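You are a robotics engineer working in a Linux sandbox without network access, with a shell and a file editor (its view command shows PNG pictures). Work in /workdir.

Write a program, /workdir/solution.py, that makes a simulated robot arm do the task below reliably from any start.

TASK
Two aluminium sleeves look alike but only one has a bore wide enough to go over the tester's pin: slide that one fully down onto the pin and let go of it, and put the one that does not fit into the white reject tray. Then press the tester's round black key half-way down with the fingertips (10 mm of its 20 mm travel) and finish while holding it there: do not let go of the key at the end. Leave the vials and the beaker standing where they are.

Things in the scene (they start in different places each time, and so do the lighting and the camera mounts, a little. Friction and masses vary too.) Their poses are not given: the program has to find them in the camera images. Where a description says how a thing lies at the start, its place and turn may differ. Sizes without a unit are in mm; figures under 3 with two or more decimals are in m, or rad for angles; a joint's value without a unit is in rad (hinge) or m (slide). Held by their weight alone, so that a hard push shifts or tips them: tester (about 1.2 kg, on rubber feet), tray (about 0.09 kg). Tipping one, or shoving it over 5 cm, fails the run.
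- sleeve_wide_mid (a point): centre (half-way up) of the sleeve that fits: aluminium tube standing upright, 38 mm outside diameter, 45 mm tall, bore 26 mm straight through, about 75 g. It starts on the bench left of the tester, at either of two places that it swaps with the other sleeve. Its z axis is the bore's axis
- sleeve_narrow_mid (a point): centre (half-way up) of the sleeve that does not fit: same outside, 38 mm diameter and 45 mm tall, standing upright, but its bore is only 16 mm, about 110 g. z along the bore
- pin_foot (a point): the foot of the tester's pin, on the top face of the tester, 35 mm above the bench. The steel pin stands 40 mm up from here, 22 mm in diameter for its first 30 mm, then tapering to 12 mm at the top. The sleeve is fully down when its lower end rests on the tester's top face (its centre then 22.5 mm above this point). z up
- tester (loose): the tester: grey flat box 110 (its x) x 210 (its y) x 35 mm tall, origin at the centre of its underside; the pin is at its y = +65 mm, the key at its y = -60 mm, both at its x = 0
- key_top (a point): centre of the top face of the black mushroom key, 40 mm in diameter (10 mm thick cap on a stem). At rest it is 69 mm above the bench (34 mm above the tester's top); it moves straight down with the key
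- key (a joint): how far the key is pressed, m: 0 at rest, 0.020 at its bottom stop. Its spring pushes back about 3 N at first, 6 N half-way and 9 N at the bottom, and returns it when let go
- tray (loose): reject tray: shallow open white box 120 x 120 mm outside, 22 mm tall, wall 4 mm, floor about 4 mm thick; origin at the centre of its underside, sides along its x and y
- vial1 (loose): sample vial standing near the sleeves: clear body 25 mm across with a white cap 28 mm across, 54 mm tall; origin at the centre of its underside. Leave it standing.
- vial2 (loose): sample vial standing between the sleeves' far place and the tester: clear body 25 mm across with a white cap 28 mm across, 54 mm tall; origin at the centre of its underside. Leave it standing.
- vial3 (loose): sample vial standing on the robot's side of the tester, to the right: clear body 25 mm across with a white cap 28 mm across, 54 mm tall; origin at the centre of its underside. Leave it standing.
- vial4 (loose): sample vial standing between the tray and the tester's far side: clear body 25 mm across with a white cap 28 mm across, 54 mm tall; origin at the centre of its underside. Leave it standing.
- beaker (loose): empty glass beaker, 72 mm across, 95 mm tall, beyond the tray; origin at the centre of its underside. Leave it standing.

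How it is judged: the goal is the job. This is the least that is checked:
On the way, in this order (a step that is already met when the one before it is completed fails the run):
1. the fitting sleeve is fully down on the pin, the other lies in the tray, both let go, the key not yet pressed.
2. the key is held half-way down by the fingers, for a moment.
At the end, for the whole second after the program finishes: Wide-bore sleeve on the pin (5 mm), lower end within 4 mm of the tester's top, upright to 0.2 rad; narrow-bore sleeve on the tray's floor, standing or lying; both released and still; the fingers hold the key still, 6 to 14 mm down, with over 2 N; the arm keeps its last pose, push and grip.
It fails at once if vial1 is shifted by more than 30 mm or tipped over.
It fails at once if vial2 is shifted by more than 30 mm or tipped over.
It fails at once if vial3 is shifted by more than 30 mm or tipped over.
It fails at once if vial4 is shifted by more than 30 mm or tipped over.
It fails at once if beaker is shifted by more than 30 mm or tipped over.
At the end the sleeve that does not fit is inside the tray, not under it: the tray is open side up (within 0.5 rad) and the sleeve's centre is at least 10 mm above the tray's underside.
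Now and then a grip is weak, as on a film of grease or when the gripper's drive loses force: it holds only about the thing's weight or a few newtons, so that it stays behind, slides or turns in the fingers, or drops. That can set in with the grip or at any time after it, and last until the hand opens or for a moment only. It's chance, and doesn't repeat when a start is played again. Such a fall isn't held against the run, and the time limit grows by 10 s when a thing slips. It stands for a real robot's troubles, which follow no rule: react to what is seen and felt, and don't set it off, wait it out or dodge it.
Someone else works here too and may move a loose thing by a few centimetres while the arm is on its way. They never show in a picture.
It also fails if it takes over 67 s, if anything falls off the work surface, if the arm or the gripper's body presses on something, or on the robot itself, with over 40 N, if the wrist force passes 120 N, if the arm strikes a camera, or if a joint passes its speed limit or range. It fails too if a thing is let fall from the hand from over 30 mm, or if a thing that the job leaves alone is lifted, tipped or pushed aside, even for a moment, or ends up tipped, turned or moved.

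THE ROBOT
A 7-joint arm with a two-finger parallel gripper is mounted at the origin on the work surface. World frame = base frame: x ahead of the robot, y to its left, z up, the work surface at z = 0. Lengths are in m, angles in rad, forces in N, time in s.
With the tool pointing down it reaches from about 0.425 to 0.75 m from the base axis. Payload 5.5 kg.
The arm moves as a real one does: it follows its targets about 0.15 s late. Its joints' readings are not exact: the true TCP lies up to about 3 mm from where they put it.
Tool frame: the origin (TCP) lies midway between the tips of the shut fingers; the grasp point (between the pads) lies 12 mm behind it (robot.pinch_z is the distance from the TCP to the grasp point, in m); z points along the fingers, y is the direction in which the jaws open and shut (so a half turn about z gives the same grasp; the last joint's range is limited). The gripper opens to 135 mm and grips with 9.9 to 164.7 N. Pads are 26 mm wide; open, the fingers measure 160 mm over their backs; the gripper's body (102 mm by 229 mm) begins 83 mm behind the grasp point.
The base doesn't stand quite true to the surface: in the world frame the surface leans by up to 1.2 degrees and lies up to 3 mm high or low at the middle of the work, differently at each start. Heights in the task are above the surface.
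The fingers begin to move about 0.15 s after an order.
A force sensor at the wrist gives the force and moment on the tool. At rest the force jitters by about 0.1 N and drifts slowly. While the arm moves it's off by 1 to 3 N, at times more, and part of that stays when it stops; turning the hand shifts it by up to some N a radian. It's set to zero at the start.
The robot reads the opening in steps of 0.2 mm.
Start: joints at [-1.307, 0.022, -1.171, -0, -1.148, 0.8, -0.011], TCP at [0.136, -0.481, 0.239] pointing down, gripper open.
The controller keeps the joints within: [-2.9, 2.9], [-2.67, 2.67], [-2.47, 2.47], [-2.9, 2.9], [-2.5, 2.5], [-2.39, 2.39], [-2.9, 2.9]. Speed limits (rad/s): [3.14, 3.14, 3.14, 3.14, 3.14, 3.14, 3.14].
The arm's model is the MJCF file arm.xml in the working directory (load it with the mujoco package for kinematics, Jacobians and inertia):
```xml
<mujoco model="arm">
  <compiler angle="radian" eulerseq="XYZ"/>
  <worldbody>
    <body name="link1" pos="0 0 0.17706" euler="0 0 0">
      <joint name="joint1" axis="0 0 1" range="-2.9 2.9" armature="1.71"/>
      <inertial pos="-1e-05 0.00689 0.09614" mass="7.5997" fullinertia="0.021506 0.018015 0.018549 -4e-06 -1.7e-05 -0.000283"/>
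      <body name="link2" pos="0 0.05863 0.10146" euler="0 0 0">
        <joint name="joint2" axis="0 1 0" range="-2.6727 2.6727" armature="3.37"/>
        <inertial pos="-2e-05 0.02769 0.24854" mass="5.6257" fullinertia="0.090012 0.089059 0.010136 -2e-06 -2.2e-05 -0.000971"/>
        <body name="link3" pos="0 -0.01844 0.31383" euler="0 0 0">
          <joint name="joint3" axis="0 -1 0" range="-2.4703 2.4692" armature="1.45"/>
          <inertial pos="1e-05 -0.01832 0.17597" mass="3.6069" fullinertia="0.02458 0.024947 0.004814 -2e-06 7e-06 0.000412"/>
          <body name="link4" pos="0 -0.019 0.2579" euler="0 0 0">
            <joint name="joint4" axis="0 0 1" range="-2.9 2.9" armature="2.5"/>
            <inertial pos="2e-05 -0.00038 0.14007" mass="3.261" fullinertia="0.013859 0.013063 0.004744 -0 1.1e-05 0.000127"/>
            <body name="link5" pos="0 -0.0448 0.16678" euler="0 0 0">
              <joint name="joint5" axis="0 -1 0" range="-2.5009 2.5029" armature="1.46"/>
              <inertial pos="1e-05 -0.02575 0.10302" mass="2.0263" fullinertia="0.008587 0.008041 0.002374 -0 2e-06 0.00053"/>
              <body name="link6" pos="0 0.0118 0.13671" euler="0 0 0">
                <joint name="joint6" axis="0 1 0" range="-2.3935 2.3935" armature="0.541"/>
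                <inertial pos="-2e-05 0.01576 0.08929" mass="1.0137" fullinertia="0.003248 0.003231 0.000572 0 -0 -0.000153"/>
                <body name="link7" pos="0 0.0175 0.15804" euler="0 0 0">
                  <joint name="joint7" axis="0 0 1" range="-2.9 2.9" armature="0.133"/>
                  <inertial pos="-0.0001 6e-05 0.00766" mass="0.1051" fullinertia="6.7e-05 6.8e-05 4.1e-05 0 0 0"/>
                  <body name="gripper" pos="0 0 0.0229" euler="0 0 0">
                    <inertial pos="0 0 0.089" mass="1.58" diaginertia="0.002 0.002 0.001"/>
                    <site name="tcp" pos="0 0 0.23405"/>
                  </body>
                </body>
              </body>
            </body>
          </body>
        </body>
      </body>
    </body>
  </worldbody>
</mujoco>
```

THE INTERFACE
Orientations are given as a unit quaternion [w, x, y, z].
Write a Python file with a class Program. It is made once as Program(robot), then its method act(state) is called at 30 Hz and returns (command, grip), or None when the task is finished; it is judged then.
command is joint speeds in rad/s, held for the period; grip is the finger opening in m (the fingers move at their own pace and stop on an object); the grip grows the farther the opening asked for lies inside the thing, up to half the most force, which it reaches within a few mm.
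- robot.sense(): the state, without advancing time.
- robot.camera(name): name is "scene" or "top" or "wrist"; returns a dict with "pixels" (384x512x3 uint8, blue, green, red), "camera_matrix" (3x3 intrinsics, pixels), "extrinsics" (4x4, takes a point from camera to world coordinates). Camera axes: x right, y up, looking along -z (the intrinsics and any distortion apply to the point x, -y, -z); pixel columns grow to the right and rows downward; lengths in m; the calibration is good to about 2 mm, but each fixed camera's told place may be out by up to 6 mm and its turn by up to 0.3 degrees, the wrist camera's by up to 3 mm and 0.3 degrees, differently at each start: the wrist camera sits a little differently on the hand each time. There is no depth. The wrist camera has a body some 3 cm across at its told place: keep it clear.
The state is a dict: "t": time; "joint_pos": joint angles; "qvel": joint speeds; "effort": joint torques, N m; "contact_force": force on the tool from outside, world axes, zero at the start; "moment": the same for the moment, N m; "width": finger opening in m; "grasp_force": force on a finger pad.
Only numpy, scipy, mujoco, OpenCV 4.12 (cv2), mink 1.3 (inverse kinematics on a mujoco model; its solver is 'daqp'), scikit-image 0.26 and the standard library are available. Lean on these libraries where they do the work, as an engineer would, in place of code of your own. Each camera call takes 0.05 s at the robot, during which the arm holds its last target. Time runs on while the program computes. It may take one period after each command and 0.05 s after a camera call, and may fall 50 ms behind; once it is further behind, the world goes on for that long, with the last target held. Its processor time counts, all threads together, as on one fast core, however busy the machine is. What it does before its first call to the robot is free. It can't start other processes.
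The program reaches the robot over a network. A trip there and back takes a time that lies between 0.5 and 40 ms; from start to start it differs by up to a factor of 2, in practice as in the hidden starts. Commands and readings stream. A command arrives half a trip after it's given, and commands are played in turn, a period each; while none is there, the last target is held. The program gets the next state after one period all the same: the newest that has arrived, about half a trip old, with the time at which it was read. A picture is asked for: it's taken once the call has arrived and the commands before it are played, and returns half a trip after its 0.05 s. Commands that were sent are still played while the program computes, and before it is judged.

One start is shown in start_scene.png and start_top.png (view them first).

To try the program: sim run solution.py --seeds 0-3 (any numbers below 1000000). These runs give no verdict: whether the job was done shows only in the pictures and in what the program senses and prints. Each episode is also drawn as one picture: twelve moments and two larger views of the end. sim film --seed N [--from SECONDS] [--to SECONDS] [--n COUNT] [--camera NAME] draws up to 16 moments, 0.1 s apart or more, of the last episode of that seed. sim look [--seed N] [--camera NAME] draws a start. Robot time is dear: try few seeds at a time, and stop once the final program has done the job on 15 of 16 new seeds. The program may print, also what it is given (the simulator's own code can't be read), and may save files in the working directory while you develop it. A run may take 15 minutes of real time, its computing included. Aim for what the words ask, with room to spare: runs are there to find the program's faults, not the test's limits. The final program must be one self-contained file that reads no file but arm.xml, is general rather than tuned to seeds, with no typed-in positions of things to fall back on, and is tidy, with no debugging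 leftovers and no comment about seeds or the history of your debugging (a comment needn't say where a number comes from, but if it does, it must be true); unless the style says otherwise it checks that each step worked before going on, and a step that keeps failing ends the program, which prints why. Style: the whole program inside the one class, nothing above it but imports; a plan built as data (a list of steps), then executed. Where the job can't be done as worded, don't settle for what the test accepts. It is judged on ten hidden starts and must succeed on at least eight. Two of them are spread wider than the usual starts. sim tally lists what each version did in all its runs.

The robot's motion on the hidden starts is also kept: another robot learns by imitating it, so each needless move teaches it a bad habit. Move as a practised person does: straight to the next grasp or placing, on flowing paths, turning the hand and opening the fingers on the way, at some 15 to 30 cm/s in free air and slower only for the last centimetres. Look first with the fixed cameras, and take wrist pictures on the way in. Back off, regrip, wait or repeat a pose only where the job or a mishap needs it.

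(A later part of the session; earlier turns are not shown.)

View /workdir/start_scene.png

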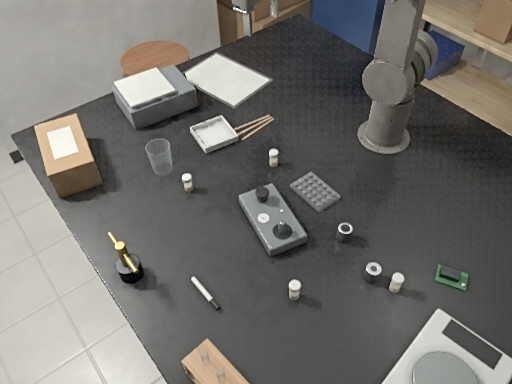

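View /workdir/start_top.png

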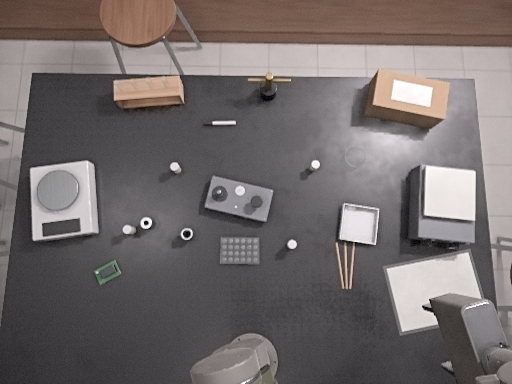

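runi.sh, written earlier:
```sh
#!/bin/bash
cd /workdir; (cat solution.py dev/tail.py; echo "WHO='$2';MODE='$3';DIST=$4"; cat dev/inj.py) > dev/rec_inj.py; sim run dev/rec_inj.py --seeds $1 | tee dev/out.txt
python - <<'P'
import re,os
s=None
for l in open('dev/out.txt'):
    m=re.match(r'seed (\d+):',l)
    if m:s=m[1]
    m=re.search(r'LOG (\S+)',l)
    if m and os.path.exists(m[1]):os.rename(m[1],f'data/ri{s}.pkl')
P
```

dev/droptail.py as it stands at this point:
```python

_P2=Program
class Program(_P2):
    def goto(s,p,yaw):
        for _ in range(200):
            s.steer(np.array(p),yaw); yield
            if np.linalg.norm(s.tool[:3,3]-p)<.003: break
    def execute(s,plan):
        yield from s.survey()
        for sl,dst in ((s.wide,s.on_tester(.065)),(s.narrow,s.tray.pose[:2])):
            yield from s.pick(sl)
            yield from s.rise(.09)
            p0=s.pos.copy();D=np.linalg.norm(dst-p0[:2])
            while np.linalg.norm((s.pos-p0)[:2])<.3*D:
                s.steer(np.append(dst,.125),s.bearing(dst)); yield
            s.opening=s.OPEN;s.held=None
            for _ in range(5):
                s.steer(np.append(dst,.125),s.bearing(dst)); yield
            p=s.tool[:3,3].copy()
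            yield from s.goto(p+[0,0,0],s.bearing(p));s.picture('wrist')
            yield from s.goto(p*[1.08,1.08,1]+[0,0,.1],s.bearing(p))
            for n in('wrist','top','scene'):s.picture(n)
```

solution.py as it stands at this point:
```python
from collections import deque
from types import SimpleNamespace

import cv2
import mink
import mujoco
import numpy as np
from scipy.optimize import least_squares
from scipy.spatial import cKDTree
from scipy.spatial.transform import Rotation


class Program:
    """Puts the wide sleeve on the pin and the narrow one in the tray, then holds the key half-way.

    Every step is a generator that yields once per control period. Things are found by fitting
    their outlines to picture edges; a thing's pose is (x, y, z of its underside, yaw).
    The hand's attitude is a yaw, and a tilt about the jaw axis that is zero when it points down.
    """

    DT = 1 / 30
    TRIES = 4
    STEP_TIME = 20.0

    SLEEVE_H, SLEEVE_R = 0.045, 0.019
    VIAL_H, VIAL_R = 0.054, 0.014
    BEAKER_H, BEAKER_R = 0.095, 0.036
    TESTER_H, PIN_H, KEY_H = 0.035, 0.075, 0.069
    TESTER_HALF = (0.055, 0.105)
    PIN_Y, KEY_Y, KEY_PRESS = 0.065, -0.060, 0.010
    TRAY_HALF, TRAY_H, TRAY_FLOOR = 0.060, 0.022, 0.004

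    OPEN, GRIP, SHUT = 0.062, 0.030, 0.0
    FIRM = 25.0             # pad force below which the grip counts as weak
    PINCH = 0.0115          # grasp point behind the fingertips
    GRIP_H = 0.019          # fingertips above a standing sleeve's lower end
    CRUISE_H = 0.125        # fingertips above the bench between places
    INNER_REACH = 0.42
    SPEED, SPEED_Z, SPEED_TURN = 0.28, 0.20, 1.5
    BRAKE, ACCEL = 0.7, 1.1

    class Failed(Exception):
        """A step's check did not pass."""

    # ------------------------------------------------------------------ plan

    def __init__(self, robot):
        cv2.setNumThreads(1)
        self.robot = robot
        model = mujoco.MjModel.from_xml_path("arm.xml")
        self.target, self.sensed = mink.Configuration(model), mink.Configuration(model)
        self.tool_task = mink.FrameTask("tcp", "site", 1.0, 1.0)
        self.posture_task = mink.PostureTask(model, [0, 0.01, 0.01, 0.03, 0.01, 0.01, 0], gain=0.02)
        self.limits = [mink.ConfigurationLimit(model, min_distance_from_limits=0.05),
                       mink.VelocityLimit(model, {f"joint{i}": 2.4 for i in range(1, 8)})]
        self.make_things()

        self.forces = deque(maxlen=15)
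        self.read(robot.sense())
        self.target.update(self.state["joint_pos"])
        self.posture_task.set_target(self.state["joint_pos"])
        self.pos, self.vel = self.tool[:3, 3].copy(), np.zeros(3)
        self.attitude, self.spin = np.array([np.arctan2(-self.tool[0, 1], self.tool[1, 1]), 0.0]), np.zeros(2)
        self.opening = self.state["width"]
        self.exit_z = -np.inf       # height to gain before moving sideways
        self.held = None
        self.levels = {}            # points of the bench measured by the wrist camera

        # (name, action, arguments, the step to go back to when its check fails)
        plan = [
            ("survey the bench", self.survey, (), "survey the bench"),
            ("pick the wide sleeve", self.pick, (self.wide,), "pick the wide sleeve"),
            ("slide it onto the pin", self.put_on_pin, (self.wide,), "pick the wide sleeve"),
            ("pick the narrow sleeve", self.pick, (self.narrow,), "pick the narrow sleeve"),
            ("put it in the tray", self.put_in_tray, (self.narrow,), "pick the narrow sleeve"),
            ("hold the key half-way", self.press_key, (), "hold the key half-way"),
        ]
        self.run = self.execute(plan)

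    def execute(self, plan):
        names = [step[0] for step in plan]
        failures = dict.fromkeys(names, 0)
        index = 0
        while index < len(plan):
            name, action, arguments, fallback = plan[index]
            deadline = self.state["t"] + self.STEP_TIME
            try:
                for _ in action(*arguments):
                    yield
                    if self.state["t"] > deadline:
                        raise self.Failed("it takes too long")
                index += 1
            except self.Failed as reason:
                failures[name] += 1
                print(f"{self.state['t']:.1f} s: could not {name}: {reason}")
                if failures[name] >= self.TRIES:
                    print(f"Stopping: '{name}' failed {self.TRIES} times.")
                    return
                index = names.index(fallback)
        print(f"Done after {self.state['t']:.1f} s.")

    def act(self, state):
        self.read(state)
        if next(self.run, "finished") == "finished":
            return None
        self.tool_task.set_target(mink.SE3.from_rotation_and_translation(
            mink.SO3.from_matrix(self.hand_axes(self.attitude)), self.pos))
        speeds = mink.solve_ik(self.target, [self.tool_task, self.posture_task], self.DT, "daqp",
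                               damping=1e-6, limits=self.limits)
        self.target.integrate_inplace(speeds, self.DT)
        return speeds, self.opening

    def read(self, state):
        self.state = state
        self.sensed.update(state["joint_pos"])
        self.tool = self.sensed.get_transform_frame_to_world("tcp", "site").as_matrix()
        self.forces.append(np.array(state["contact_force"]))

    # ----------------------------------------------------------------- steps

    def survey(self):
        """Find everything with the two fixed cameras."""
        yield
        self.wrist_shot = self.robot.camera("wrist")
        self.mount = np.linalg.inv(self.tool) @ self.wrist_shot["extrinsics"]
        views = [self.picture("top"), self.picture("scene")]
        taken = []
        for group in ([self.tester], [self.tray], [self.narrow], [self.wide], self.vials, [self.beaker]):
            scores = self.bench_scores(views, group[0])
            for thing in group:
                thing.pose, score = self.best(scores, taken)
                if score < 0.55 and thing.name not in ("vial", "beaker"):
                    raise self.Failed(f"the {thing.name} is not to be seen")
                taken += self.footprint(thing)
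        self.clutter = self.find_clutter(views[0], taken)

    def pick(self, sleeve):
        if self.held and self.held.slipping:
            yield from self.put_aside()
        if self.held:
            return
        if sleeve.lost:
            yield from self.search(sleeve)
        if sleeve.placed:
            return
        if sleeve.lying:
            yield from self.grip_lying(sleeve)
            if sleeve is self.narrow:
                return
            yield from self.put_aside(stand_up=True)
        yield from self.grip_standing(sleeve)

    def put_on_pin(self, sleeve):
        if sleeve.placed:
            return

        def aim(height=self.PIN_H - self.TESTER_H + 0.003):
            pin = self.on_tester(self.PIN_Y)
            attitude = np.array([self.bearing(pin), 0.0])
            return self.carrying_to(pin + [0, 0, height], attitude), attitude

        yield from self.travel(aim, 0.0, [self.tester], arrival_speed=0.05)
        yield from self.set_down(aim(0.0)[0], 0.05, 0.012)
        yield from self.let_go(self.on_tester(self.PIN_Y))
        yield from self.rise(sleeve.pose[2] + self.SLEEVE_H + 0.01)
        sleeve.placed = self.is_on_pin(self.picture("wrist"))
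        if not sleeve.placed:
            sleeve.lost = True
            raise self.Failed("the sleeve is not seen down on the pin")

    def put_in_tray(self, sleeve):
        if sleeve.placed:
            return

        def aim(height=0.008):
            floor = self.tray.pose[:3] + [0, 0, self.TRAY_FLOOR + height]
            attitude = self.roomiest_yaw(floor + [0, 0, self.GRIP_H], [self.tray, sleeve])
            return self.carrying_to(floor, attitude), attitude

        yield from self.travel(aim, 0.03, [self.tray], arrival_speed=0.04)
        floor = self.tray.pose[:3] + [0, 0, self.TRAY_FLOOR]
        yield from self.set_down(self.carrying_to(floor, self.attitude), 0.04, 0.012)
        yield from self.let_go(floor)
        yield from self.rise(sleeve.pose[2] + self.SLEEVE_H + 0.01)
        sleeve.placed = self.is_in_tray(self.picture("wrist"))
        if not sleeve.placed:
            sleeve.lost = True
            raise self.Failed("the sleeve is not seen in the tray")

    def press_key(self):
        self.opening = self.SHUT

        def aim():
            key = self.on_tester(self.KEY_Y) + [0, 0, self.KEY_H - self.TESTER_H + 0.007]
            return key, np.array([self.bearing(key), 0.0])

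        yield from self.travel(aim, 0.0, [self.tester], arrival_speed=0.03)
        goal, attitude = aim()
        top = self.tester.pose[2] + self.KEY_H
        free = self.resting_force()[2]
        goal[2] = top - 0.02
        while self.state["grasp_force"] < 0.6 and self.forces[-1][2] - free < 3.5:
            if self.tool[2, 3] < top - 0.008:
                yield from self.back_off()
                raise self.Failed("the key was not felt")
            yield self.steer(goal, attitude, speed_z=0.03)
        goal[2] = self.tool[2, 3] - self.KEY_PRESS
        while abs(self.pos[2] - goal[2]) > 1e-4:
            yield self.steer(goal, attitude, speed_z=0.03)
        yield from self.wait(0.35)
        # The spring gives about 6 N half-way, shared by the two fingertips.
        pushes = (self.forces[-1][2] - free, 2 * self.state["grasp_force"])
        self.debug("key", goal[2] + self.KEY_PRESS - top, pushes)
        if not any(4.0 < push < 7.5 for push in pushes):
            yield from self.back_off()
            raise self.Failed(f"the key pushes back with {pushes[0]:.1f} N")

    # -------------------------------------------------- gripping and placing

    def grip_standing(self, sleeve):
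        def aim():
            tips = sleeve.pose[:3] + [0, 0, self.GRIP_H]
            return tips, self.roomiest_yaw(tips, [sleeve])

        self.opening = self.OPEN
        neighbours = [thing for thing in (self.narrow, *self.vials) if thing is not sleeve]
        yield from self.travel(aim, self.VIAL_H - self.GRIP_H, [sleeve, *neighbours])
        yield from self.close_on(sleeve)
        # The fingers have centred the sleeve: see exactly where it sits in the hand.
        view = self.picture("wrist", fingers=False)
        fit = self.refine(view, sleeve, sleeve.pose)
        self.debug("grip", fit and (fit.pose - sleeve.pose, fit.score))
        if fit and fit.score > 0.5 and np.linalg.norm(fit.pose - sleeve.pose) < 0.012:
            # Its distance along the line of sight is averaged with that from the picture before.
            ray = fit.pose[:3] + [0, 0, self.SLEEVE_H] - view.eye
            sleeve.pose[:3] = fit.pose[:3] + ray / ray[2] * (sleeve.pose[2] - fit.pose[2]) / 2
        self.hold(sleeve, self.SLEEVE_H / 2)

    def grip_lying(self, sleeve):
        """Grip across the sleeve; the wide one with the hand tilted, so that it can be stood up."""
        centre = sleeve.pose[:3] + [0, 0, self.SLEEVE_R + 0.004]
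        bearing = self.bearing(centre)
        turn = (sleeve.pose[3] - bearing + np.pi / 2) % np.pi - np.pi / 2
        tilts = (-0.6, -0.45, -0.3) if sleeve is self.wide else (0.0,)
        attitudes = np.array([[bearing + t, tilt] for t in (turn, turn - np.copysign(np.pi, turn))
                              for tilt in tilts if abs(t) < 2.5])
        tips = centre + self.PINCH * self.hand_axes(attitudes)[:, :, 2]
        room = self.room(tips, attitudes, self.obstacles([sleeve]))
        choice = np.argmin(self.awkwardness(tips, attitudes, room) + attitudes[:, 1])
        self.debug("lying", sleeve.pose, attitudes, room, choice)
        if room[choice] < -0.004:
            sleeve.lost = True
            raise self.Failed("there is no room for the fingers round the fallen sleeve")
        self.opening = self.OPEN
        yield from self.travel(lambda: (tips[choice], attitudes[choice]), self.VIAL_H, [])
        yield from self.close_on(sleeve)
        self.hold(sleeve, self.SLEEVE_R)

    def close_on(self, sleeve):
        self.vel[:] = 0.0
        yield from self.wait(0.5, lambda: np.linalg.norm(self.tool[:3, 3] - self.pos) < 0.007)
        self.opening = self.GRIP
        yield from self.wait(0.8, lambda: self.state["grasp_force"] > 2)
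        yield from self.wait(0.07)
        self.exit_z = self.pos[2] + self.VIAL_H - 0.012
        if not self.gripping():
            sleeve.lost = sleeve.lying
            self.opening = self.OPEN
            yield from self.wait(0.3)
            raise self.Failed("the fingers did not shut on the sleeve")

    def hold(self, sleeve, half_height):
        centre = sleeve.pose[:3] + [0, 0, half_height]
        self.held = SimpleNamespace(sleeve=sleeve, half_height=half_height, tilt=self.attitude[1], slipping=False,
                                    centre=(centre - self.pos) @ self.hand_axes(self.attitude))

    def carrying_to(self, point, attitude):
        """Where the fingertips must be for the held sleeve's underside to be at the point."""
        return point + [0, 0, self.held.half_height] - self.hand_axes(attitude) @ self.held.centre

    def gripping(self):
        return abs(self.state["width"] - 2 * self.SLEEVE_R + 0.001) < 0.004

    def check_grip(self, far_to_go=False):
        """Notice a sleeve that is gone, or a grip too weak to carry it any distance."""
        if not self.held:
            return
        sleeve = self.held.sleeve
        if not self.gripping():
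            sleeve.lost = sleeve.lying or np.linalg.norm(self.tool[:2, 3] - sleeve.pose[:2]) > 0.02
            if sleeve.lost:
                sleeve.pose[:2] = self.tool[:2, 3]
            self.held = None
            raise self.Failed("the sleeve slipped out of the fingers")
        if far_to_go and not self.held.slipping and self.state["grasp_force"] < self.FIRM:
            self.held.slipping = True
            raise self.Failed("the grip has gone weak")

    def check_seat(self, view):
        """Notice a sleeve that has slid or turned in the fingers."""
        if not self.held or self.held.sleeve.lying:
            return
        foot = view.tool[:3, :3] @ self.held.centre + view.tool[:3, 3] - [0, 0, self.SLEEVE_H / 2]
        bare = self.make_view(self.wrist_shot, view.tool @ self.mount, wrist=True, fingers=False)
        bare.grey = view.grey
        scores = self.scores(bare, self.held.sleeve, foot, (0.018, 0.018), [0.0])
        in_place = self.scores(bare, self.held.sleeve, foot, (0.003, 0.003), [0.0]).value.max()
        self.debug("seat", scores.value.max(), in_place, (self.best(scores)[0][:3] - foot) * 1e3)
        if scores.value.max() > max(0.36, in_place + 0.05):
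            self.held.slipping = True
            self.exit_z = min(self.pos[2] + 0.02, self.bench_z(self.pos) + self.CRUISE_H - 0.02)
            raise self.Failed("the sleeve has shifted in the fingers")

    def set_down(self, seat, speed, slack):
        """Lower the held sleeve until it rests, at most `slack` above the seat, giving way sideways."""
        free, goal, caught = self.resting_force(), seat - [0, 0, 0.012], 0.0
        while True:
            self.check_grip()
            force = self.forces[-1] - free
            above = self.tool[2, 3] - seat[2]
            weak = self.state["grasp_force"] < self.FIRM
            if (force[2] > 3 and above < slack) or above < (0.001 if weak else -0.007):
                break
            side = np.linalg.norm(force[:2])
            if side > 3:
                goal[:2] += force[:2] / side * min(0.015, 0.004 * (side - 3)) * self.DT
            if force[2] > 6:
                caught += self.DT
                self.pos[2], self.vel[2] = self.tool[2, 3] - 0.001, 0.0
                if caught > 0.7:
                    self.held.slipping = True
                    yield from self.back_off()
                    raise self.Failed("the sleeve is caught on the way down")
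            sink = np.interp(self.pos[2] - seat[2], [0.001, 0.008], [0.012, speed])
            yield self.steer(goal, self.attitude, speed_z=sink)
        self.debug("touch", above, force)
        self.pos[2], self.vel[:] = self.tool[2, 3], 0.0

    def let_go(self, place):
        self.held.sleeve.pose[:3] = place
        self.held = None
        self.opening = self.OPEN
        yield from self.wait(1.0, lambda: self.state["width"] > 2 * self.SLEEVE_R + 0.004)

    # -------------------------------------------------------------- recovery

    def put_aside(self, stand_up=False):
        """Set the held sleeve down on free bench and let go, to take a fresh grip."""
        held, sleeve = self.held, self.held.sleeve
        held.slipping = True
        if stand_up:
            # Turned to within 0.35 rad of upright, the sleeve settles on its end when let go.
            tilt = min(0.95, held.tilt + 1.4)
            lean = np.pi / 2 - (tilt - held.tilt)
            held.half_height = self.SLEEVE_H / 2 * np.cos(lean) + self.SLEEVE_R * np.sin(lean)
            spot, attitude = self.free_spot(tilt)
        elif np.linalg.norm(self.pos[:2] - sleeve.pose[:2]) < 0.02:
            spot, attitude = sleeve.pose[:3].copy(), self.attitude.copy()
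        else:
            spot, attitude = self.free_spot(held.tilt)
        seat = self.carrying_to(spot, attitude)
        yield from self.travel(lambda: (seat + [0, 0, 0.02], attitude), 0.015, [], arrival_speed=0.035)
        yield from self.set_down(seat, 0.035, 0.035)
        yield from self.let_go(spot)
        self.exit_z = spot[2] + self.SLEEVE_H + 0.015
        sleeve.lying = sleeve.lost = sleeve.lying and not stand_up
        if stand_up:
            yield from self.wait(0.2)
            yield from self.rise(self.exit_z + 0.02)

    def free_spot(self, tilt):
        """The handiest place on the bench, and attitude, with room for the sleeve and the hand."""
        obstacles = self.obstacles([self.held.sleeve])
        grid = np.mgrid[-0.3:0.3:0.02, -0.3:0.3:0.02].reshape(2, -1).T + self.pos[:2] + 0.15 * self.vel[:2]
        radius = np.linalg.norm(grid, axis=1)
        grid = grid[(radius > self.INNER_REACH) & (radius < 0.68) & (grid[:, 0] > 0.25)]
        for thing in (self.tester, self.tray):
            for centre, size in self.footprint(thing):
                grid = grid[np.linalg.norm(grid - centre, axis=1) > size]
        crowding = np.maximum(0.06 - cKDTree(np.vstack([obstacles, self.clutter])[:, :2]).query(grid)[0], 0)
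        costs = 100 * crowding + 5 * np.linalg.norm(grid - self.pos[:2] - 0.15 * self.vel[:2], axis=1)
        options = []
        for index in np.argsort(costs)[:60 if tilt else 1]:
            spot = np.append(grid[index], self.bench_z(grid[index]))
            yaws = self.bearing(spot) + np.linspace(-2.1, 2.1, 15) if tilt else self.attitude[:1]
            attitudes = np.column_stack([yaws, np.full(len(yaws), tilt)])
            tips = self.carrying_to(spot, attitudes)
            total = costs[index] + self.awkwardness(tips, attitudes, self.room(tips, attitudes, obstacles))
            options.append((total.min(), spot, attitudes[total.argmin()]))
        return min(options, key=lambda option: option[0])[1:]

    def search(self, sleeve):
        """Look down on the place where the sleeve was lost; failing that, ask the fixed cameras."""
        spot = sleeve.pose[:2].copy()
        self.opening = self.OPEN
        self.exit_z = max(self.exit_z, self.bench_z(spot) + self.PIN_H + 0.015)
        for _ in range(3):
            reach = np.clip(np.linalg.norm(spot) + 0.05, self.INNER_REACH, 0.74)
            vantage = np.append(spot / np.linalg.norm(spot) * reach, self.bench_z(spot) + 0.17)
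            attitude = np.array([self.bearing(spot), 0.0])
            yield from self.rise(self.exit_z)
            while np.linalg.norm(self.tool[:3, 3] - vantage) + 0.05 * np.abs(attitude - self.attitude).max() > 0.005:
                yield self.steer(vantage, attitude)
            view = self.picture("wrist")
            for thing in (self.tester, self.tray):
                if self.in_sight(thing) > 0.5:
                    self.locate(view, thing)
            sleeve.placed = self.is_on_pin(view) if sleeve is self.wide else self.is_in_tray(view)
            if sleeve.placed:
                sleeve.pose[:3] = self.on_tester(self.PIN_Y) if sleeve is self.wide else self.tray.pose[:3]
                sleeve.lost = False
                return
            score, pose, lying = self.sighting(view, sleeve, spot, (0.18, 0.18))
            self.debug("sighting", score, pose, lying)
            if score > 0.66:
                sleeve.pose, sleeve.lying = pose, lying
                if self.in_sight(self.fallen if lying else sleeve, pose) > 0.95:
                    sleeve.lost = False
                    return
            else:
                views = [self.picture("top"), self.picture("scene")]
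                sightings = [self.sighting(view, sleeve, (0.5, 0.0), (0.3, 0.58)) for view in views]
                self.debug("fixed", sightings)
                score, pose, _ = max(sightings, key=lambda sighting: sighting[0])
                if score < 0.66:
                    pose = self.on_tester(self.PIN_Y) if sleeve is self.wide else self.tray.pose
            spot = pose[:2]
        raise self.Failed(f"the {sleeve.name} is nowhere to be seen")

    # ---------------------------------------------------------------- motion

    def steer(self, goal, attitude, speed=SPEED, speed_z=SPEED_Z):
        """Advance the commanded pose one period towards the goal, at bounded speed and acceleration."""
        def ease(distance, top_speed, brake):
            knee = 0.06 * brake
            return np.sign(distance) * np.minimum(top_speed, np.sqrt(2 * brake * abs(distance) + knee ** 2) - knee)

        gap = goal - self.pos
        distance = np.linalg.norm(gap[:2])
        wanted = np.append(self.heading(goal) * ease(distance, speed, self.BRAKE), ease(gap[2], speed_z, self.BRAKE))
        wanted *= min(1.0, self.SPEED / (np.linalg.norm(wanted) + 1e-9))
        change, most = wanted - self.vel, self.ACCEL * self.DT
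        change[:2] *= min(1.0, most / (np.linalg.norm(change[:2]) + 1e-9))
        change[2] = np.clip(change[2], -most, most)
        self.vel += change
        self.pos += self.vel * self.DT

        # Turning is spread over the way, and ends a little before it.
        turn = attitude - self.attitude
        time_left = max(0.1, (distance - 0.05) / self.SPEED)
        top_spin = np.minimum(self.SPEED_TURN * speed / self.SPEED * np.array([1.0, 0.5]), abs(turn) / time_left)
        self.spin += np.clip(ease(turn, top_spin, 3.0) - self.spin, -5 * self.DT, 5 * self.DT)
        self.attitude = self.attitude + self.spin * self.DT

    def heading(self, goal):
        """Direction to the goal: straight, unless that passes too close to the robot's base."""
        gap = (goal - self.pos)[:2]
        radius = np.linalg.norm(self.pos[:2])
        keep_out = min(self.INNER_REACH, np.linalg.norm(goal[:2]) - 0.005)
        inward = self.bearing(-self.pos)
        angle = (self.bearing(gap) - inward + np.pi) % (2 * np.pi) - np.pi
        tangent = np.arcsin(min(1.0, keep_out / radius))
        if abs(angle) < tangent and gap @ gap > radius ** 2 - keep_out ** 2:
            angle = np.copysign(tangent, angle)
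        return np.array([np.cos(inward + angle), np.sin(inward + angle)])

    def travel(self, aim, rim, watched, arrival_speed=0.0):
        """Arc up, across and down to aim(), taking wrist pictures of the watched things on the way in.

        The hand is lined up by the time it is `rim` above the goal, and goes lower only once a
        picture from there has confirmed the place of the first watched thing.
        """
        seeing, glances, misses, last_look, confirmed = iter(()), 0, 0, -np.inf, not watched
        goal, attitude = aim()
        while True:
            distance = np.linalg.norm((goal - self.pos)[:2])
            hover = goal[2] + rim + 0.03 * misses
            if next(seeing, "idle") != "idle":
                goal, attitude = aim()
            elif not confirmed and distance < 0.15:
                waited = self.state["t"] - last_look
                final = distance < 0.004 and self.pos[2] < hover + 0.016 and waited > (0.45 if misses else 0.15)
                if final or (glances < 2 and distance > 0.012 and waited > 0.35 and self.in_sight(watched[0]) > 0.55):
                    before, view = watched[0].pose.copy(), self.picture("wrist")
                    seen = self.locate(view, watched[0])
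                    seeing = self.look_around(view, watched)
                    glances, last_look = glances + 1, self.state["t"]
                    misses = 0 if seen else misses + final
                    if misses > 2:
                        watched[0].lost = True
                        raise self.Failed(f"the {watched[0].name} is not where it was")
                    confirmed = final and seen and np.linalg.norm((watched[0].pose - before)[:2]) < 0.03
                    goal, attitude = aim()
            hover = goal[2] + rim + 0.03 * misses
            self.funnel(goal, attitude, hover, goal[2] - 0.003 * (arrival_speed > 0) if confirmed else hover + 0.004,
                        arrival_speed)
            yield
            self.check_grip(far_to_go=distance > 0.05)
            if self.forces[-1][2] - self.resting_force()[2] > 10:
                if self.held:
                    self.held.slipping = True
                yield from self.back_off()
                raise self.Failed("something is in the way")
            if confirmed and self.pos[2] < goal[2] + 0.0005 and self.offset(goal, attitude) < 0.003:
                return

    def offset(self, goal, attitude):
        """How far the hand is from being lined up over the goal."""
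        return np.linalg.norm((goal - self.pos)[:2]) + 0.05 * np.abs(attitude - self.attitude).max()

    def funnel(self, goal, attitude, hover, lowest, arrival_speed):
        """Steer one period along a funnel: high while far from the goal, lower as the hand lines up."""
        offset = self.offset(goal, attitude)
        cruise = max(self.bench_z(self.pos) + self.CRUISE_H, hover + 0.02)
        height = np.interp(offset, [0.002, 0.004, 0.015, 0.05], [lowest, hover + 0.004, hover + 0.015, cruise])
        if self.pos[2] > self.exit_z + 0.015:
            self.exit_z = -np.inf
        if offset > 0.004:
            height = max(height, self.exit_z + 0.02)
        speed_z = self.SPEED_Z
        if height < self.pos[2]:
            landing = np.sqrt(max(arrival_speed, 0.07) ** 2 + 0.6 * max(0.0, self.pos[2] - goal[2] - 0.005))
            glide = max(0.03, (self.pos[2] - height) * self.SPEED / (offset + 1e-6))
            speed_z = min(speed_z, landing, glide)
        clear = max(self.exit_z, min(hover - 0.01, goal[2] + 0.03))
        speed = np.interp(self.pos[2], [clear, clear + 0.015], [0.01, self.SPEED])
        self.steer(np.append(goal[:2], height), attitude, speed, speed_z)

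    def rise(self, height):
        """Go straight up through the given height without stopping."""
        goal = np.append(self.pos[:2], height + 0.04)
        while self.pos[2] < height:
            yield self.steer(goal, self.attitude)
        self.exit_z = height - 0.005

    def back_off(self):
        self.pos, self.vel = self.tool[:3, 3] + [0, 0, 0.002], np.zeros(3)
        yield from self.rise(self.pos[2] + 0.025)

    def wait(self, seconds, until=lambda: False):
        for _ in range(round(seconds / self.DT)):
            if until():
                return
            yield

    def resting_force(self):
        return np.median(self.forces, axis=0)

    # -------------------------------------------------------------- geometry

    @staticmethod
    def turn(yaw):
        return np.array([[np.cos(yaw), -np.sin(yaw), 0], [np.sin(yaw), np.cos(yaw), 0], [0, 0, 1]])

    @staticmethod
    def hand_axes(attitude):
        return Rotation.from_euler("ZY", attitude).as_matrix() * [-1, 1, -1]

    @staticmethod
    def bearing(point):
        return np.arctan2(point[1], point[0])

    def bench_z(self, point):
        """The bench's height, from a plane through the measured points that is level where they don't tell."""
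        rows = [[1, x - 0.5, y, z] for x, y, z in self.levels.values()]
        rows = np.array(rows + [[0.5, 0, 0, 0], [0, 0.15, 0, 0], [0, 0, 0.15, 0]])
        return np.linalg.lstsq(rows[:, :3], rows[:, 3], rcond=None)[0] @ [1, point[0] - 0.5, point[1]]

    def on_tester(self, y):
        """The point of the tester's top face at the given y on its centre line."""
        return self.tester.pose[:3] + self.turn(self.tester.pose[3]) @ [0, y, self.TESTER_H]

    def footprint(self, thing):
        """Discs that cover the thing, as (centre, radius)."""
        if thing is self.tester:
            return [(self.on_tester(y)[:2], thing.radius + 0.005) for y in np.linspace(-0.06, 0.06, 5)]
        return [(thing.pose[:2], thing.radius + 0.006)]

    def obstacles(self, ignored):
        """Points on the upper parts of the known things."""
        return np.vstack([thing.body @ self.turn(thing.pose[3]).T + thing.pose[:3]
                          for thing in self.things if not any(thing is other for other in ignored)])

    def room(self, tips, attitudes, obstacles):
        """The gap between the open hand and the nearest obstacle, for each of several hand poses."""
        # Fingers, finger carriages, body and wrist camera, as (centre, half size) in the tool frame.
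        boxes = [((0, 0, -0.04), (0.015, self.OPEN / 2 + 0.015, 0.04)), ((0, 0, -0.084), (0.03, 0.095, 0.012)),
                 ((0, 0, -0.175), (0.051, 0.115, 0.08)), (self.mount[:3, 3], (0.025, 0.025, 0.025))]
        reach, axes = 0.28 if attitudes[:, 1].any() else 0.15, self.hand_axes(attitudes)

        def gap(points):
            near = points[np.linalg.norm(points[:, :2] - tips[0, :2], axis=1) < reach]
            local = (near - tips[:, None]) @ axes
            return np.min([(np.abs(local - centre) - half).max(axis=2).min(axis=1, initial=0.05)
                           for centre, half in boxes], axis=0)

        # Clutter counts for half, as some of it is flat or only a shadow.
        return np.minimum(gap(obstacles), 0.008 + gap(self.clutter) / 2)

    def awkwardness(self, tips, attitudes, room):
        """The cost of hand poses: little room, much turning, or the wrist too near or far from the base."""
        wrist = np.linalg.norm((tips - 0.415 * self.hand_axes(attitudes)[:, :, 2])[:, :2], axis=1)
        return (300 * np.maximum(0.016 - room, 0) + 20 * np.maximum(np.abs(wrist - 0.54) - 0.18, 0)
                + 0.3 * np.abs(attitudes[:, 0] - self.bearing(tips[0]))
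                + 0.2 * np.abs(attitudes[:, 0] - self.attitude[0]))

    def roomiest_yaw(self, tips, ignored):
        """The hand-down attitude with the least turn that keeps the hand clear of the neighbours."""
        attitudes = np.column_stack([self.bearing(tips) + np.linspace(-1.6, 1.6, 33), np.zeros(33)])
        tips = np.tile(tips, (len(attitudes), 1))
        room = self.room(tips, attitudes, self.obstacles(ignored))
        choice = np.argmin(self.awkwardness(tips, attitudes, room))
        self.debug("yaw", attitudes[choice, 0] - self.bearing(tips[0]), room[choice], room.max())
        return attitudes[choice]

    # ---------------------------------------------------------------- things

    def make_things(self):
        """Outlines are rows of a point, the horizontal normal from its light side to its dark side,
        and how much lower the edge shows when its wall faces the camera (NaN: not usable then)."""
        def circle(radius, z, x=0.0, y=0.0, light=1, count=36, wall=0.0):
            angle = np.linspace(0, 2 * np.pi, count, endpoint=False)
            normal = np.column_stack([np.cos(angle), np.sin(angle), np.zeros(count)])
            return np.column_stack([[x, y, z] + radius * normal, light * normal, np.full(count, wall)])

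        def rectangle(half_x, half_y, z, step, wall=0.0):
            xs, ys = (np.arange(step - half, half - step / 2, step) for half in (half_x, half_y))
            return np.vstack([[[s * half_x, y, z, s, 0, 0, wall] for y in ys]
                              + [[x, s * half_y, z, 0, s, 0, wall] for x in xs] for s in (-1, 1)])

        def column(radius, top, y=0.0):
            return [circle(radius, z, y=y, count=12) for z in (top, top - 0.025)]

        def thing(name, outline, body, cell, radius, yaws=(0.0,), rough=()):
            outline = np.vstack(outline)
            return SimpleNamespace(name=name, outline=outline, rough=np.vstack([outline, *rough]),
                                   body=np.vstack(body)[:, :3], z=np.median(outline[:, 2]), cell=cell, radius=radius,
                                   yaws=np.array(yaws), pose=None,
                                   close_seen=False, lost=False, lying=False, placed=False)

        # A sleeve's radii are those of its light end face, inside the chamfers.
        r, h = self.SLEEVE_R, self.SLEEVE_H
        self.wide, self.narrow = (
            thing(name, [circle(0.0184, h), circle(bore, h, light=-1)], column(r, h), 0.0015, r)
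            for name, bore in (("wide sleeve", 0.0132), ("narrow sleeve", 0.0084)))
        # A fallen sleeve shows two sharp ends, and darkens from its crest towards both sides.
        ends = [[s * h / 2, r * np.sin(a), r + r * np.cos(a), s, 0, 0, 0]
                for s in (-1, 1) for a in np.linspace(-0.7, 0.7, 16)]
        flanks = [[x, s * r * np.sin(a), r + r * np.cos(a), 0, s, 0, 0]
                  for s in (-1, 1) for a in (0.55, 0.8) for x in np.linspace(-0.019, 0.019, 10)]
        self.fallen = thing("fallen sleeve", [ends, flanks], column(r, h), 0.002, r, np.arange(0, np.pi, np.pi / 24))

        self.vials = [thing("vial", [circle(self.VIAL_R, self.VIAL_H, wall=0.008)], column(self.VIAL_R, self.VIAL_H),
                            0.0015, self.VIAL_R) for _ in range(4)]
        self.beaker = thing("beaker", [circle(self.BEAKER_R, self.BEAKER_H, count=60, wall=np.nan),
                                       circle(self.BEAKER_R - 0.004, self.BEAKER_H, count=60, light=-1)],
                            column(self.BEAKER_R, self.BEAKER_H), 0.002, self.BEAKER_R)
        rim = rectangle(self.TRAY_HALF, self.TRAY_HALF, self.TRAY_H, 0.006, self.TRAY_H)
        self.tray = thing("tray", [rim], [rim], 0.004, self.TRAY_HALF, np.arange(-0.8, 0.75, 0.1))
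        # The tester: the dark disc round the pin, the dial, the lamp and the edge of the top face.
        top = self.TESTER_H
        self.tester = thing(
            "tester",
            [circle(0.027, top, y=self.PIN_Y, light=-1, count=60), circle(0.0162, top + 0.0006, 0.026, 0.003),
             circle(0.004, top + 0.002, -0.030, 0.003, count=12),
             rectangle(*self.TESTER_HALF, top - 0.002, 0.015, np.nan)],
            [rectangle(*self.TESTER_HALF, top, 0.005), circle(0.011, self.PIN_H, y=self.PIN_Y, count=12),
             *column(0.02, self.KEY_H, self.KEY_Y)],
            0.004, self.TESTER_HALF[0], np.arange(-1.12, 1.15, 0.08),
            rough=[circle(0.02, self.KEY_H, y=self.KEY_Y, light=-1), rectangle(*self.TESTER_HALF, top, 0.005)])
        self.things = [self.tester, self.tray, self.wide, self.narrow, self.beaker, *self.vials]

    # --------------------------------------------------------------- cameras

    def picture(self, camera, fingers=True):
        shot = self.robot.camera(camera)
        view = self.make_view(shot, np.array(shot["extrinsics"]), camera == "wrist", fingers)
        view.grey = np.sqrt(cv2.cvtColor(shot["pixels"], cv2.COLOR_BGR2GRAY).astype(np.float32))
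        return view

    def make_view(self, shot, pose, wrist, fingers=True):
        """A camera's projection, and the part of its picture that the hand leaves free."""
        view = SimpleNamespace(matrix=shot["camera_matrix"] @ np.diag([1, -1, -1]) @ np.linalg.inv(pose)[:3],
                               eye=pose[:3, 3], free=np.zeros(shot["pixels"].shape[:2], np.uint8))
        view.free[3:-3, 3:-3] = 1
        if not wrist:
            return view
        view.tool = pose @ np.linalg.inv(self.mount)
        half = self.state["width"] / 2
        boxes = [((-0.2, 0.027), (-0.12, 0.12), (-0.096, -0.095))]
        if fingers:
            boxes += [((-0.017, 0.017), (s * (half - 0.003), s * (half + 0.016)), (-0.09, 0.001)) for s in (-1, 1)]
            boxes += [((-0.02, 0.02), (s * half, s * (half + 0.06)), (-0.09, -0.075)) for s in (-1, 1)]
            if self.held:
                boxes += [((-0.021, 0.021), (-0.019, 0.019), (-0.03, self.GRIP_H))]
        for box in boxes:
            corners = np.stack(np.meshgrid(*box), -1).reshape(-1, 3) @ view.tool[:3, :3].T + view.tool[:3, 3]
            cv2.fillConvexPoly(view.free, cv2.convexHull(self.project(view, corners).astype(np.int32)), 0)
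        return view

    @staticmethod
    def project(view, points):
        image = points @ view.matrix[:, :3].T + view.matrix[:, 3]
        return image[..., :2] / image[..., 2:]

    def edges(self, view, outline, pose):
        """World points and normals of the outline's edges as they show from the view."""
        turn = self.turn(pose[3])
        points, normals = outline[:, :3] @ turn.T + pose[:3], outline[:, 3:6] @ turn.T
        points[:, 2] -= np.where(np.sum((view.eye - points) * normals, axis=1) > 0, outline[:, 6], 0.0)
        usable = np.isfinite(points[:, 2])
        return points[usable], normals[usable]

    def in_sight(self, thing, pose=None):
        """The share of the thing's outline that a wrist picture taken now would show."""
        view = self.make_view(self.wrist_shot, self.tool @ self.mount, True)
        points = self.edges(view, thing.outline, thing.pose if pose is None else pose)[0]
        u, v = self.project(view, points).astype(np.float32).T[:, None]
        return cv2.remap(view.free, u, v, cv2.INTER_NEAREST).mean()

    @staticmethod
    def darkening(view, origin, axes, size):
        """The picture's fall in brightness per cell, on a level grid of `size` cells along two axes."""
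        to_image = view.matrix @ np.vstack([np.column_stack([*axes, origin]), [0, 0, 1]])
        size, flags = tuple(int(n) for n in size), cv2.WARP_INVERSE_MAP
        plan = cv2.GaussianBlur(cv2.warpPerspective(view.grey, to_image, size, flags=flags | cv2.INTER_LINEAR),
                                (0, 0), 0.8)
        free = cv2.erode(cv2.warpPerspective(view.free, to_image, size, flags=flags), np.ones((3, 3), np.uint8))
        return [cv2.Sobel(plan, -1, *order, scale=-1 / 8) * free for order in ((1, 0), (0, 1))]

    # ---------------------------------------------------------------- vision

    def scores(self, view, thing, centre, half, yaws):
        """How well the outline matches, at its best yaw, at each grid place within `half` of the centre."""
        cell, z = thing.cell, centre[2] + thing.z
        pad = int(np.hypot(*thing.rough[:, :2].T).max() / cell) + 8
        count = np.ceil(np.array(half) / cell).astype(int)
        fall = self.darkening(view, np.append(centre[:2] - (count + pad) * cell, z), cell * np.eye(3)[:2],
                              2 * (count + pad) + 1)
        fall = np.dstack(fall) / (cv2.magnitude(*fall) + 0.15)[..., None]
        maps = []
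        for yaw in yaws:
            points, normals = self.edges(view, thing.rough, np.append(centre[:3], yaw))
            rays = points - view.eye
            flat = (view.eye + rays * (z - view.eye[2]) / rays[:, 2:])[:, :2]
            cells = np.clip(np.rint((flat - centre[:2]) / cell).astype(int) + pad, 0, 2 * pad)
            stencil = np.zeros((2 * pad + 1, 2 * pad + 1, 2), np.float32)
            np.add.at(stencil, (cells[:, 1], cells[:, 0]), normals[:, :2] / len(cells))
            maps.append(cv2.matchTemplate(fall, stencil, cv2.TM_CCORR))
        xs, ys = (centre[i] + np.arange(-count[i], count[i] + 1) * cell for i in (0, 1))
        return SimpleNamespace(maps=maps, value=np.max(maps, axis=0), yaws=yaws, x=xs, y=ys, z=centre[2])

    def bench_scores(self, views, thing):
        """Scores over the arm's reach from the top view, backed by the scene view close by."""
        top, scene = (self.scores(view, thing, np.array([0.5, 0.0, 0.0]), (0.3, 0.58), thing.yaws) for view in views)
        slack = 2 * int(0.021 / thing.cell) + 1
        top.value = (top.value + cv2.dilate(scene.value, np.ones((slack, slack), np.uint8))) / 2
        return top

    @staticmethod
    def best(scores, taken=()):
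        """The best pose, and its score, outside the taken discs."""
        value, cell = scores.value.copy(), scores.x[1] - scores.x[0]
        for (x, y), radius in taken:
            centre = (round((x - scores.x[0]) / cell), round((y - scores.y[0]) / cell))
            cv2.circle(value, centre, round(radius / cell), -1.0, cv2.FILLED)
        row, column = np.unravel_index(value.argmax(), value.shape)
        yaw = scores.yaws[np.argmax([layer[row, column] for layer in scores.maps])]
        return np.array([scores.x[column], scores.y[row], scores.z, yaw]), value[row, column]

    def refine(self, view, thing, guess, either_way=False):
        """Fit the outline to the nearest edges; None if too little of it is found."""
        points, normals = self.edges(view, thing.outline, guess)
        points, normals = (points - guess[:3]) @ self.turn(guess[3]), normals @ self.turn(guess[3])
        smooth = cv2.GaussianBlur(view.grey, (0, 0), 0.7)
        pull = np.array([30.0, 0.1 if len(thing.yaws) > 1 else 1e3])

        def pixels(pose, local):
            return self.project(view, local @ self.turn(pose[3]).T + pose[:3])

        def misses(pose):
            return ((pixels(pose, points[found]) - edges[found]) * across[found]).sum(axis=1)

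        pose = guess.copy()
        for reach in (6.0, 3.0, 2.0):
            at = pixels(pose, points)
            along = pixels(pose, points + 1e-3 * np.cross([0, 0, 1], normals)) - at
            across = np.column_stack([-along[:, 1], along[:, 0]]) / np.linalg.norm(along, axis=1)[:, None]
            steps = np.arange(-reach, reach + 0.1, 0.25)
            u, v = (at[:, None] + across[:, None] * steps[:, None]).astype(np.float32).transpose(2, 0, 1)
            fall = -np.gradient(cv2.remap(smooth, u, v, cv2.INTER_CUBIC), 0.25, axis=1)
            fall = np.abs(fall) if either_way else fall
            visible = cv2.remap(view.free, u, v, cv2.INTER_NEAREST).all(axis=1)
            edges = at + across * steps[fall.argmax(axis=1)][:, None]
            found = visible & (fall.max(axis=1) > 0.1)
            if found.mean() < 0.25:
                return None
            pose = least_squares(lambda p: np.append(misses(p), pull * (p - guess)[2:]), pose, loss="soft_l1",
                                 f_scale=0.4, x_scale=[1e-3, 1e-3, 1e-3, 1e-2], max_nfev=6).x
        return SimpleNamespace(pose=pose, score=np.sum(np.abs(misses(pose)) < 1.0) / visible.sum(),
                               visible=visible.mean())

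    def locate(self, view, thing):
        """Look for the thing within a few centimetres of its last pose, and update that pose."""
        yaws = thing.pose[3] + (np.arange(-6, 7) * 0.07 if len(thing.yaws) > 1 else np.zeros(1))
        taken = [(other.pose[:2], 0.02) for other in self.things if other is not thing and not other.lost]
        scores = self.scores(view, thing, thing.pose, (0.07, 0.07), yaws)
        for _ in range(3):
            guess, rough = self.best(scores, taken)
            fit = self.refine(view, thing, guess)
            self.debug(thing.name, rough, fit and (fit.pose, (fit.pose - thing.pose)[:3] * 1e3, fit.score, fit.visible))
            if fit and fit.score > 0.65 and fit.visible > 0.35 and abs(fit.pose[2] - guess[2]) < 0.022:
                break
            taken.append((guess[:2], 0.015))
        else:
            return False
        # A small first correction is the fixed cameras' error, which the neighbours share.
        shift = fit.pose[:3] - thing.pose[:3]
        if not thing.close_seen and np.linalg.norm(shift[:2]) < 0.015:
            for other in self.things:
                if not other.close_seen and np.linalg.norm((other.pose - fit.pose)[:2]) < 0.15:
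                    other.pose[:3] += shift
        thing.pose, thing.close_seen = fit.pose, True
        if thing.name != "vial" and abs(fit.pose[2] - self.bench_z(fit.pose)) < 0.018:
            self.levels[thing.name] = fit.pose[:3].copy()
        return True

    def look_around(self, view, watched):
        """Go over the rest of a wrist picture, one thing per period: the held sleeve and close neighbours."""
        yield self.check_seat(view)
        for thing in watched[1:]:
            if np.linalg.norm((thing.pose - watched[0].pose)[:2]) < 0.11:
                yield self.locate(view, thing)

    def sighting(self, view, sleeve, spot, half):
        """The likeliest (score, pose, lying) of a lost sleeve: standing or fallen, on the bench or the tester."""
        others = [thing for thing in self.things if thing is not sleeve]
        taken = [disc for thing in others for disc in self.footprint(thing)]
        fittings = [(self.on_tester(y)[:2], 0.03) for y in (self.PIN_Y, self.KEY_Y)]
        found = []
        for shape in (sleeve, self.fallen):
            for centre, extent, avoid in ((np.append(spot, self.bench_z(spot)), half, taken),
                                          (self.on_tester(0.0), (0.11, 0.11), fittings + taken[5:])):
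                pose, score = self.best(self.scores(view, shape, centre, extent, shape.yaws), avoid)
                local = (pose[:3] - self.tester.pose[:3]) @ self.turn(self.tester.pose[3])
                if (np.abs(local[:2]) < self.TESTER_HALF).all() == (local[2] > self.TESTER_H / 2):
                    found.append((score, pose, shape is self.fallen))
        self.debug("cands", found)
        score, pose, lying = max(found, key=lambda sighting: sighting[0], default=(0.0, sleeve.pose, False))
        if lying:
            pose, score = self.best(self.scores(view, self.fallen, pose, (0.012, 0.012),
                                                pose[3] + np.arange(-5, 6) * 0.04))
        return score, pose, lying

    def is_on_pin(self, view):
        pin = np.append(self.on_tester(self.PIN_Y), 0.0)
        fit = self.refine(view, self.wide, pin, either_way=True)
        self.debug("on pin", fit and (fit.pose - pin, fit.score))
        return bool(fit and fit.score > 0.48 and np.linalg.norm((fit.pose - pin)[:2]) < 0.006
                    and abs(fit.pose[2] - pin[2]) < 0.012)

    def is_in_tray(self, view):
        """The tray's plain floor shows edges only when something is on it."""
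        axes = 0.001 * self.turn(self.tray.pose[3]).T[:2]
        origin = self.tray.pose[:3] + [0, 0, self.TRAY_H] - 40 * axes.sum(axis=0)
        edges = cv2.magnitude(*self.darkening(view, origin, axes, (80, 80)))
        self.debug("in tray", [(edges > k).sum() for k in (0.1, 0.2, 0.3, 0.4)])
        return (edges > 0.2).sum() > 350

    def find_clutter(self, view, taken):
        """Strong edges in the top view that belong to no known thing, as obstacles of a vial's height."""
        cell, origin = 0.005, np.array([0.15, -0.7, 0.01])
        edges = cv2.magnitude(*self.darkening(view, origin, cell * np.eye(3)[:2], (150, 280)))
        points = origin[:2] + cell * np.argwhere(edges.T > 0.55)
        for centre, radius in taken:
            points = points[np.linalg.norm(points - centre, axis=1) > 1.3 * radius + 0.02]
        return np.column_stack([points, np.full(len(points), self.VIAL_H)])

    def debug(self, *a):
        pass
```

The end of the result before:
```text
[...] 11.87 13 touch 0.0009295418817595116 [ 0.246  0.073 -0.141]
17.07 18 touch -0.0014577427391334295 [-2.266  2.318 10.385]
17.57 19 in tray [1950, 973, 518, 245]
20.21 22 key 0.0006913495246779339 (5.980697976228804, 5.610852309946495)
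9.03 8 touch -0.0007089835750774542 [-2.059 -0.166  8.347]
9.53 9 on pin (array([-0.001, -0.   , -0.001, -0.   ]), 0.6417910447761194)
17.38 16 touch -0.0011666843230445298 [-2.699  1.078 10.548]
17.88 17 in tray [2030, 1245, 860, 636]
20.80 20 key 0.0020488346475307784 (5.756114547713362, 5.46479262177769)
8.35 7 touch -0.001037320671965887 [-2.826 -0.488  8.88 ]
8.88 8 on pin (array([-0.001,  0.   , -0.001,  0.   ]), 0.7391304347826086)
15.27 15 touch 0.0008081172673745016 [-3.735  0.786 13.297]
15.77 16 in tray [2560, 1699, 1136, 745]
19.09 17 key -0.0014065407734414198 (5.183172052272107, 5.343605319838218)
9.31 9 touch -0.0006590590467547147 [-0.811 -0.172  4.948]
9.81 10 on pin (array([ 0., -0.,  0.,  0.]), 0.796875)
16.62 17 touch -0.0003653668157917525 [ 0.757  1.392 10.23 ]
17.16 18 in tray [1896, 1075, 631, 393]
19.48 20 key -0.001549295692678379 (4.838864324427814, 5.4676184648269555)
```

```bash
cd /workdir; python - <<'E'
s=open('solution.py').read()
def r(a,b):
    global s
    assert a in s,a
    s=s.replace(a,b)
r('''        return (300 * np.maximum(0.016 - room, 0) + 20 * np.maximum(np.abs(wrist - 0.54) - 0.18, 0)
''','''        return (300 * np.maximum(0.011 - room, 0) + 60 * np.maximum(0.019 - room, 0)
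                + 20 * np.maximum(np.abs(wrist - 0.54) - 0.18, 0)
''')
r("pull = np.array([30.0,","pull = np.array([150.0,")
r("self.pos[2] + self.VIAL_H - 0.012","self.pos[2] + self.VIAL_H - 0.007")
r('''        if not self.gripping():
            sleeve.lost = sleeve.lying
''','''        if not 0.033 < self.state["width"] < 0.041:
            sleeve.lost = sleeve.lying
''')
r('''    def gripping(self):
        return abs(self.state["width"] - 2 * self.SLEEVE_R + 0.001) < 0.004

''','')
r("        if not self.gripping():\n","        if self.state[\"width\"] < self.EMPTY:\n")
r('0.033 < self.state["width"] < 0.041','self.EMPTY < self.state["width"] < 2 * self.SLEEVE_R + 0.003')
r("    FIRM = 25.0 ","    EMPTY = 0.033           # opening below which there is no sleeve between the fingers\n    FIRM = 25.0 ")
r("        for _ in range(3):\n            reach","        for _ in range(5):\n            reach")
r('''                sleeve.pose, sleeve.lying = pose, lying
                if self.in_sight(self.fallen if lying else sleeve, pose) > 0.95:
                    sleeve.lost = False
                    return
''','''                # A fallen sleeve may still be rolling: it must be seen twice in the same place.
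                at_rest = not lying or np.linalg.norm(pose[:2] - spot) < 0.005
                sleeve.pose, sleeve.lying = pose, lying
                if at_rest and self.in_sight(self.fallen if lying else sleeve, pose) > 0.95:
                    sleeve.lost = False
                    return
''')
r('''            yield from self.rise(self.exit_z)
            while''','''            yield from self.rise(self.bench_z(spot) + self.PIN_H + 0.015)
            while''')
r('''        self.exit_z = max(self.exit_z, self.bench_z(spot) + self.PIN_H + 0.015)
''','')
r("spot = pose[:2]\n","spot = pose[:2].copy()\n")
open('solution.py','w').write(s)
E
sed -i 's/s.notes.append((s.state\[.t.\], len(s.robot.pics)-1, a))/s.notes.append((s.state["t"], len(s.robot.pics)-1, _pk.loads(_pk.dumps(a))))/' dev/tail.py
dev/runi.sh 14-15 narrow drop 0.12; dev/runi.sh 16 wide weak 0.06;  dev/runi.sh 17 narrow weak 0.25; dev/runi.sh 18-19 wide drop 0.05
```

```text
seed 14: ran (24.29 s, 0.74 s of it while the program computed)
  peaks (forces smoothed over 0.04 s; joint_speed as a share of its limit): {'wrist_N': 15.18, 'joint_speed': 0.3}
  printed:
    INJECT drop 12.6333
    12.8 s: could not put it in the tray: the grip has gone weak
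    13.2 s: could not pick the narrow sleeve: the sleeve slipped out of the fingers
    Done after 23.0 s.
    LOG data/run_14387040_3107.pkl
seed 15: ran (25.56 s, 0.78 s of it while the program computed)
  peaks (forces smoothed over 0.04 s; joint_speed as a share of its limit): {'wrist_N': 12.64, 'joint_speed': 0.47}
  printed:
    INJECT drop 12.2417
    12.4 s: could not put it in the tray: the grip has gone weak
    12.8 s: could not pick the narrow sleeve: the sleeve slipped out of the fingers
    Done after 24.3 s.
    LOG data/run_14393229_3109.pkl
seed 14 drawn, picture: /workdir/pics/film_38_14.png
seed 15 drawn, picture: /workdir/pics/film_38_15.png
2 run
seed 16: ran (28.54 s, 0.59 s of it while the program computed)
  peaks (forces smoothed over 0.04 s; joint_speed as a share of its limit): {'wrist_N': 29.54, 'joint_speed': 0.28}; upsets: ['sleeve_wide was moved 20 mm at 3.3 s']
  printed:
    INJECT weak 6.4167
    6.4 s: could not slide it onto the pin: the grip has gone weak
    18.4 s: could not put it in the tray: the sleeve has shifted in the fingers
    Done after 27.2 s.
    LOG data/run_14430076_7211.pkl
seed 16 drawn, picture: /workdir/pics/film_39_16.png
1 run
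seed 17: ran (24.77 s, 0.6 s of it while the program computed)
  peaks (forces smoothed over 0.04 s; joint_speed as a share of its limit): {'wrist_N': 13.04, 'joint_speed': 0.31}
  printed:
    INJECT weak 13.5
    13.5 s: could not put it in the tray: the grip has gone weak
    Done after 23.5 s.
    LOG data/run_14459592_8902.pkl
seed 17 drawn, picture: /workdir/pics/film_40_17.png
1 run
seed 18: ran (36.43 s, 0.99 s of it while the program computed)
  peaks (forces smoothed over 0.04 s; joint_speed as a share of its limit): {'wrist_N': 17.51, 'joint_speed': 0.76}; upsets: ['sleeve_wide was moved 35 mm at 3.3 s']
  printed:
    5.7 s: could not slide it onto the pin: the grip has gone weak
    INJECT drop 7.4083
    8.0 s: could not slide it onto the pin: the sleeve slipped out of the fingers
    19.4 s: could not slide it onto the pin: something is in the way
    Done after 35.1 s.
    LOG data/run_14508528_10463.pkl
seed 19: ran (32.33 s, 0.97 s of it while the program computed)
  peaks (forces smoothed over 0.04 s; joint_speed as a share of its limit): {'wrist_N': 13.02, 'joint_speed': 0.5}
  printed:
    INJECT drop 6.5917
    6.8 s: could not slide it onto the pin: the grip has gone weak
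    7.2 s: could not pick the wide sleeve: the sleeve slipped out of the fingers
    Done after 31.0 s.
    LOG data/run_14498836_10464.pkl
seed 18 drawn, picture: /workdir/pics/film_42_18.png
seed 19 drawn, picture: /workdir/pics/film_42_19.png
2 run
```

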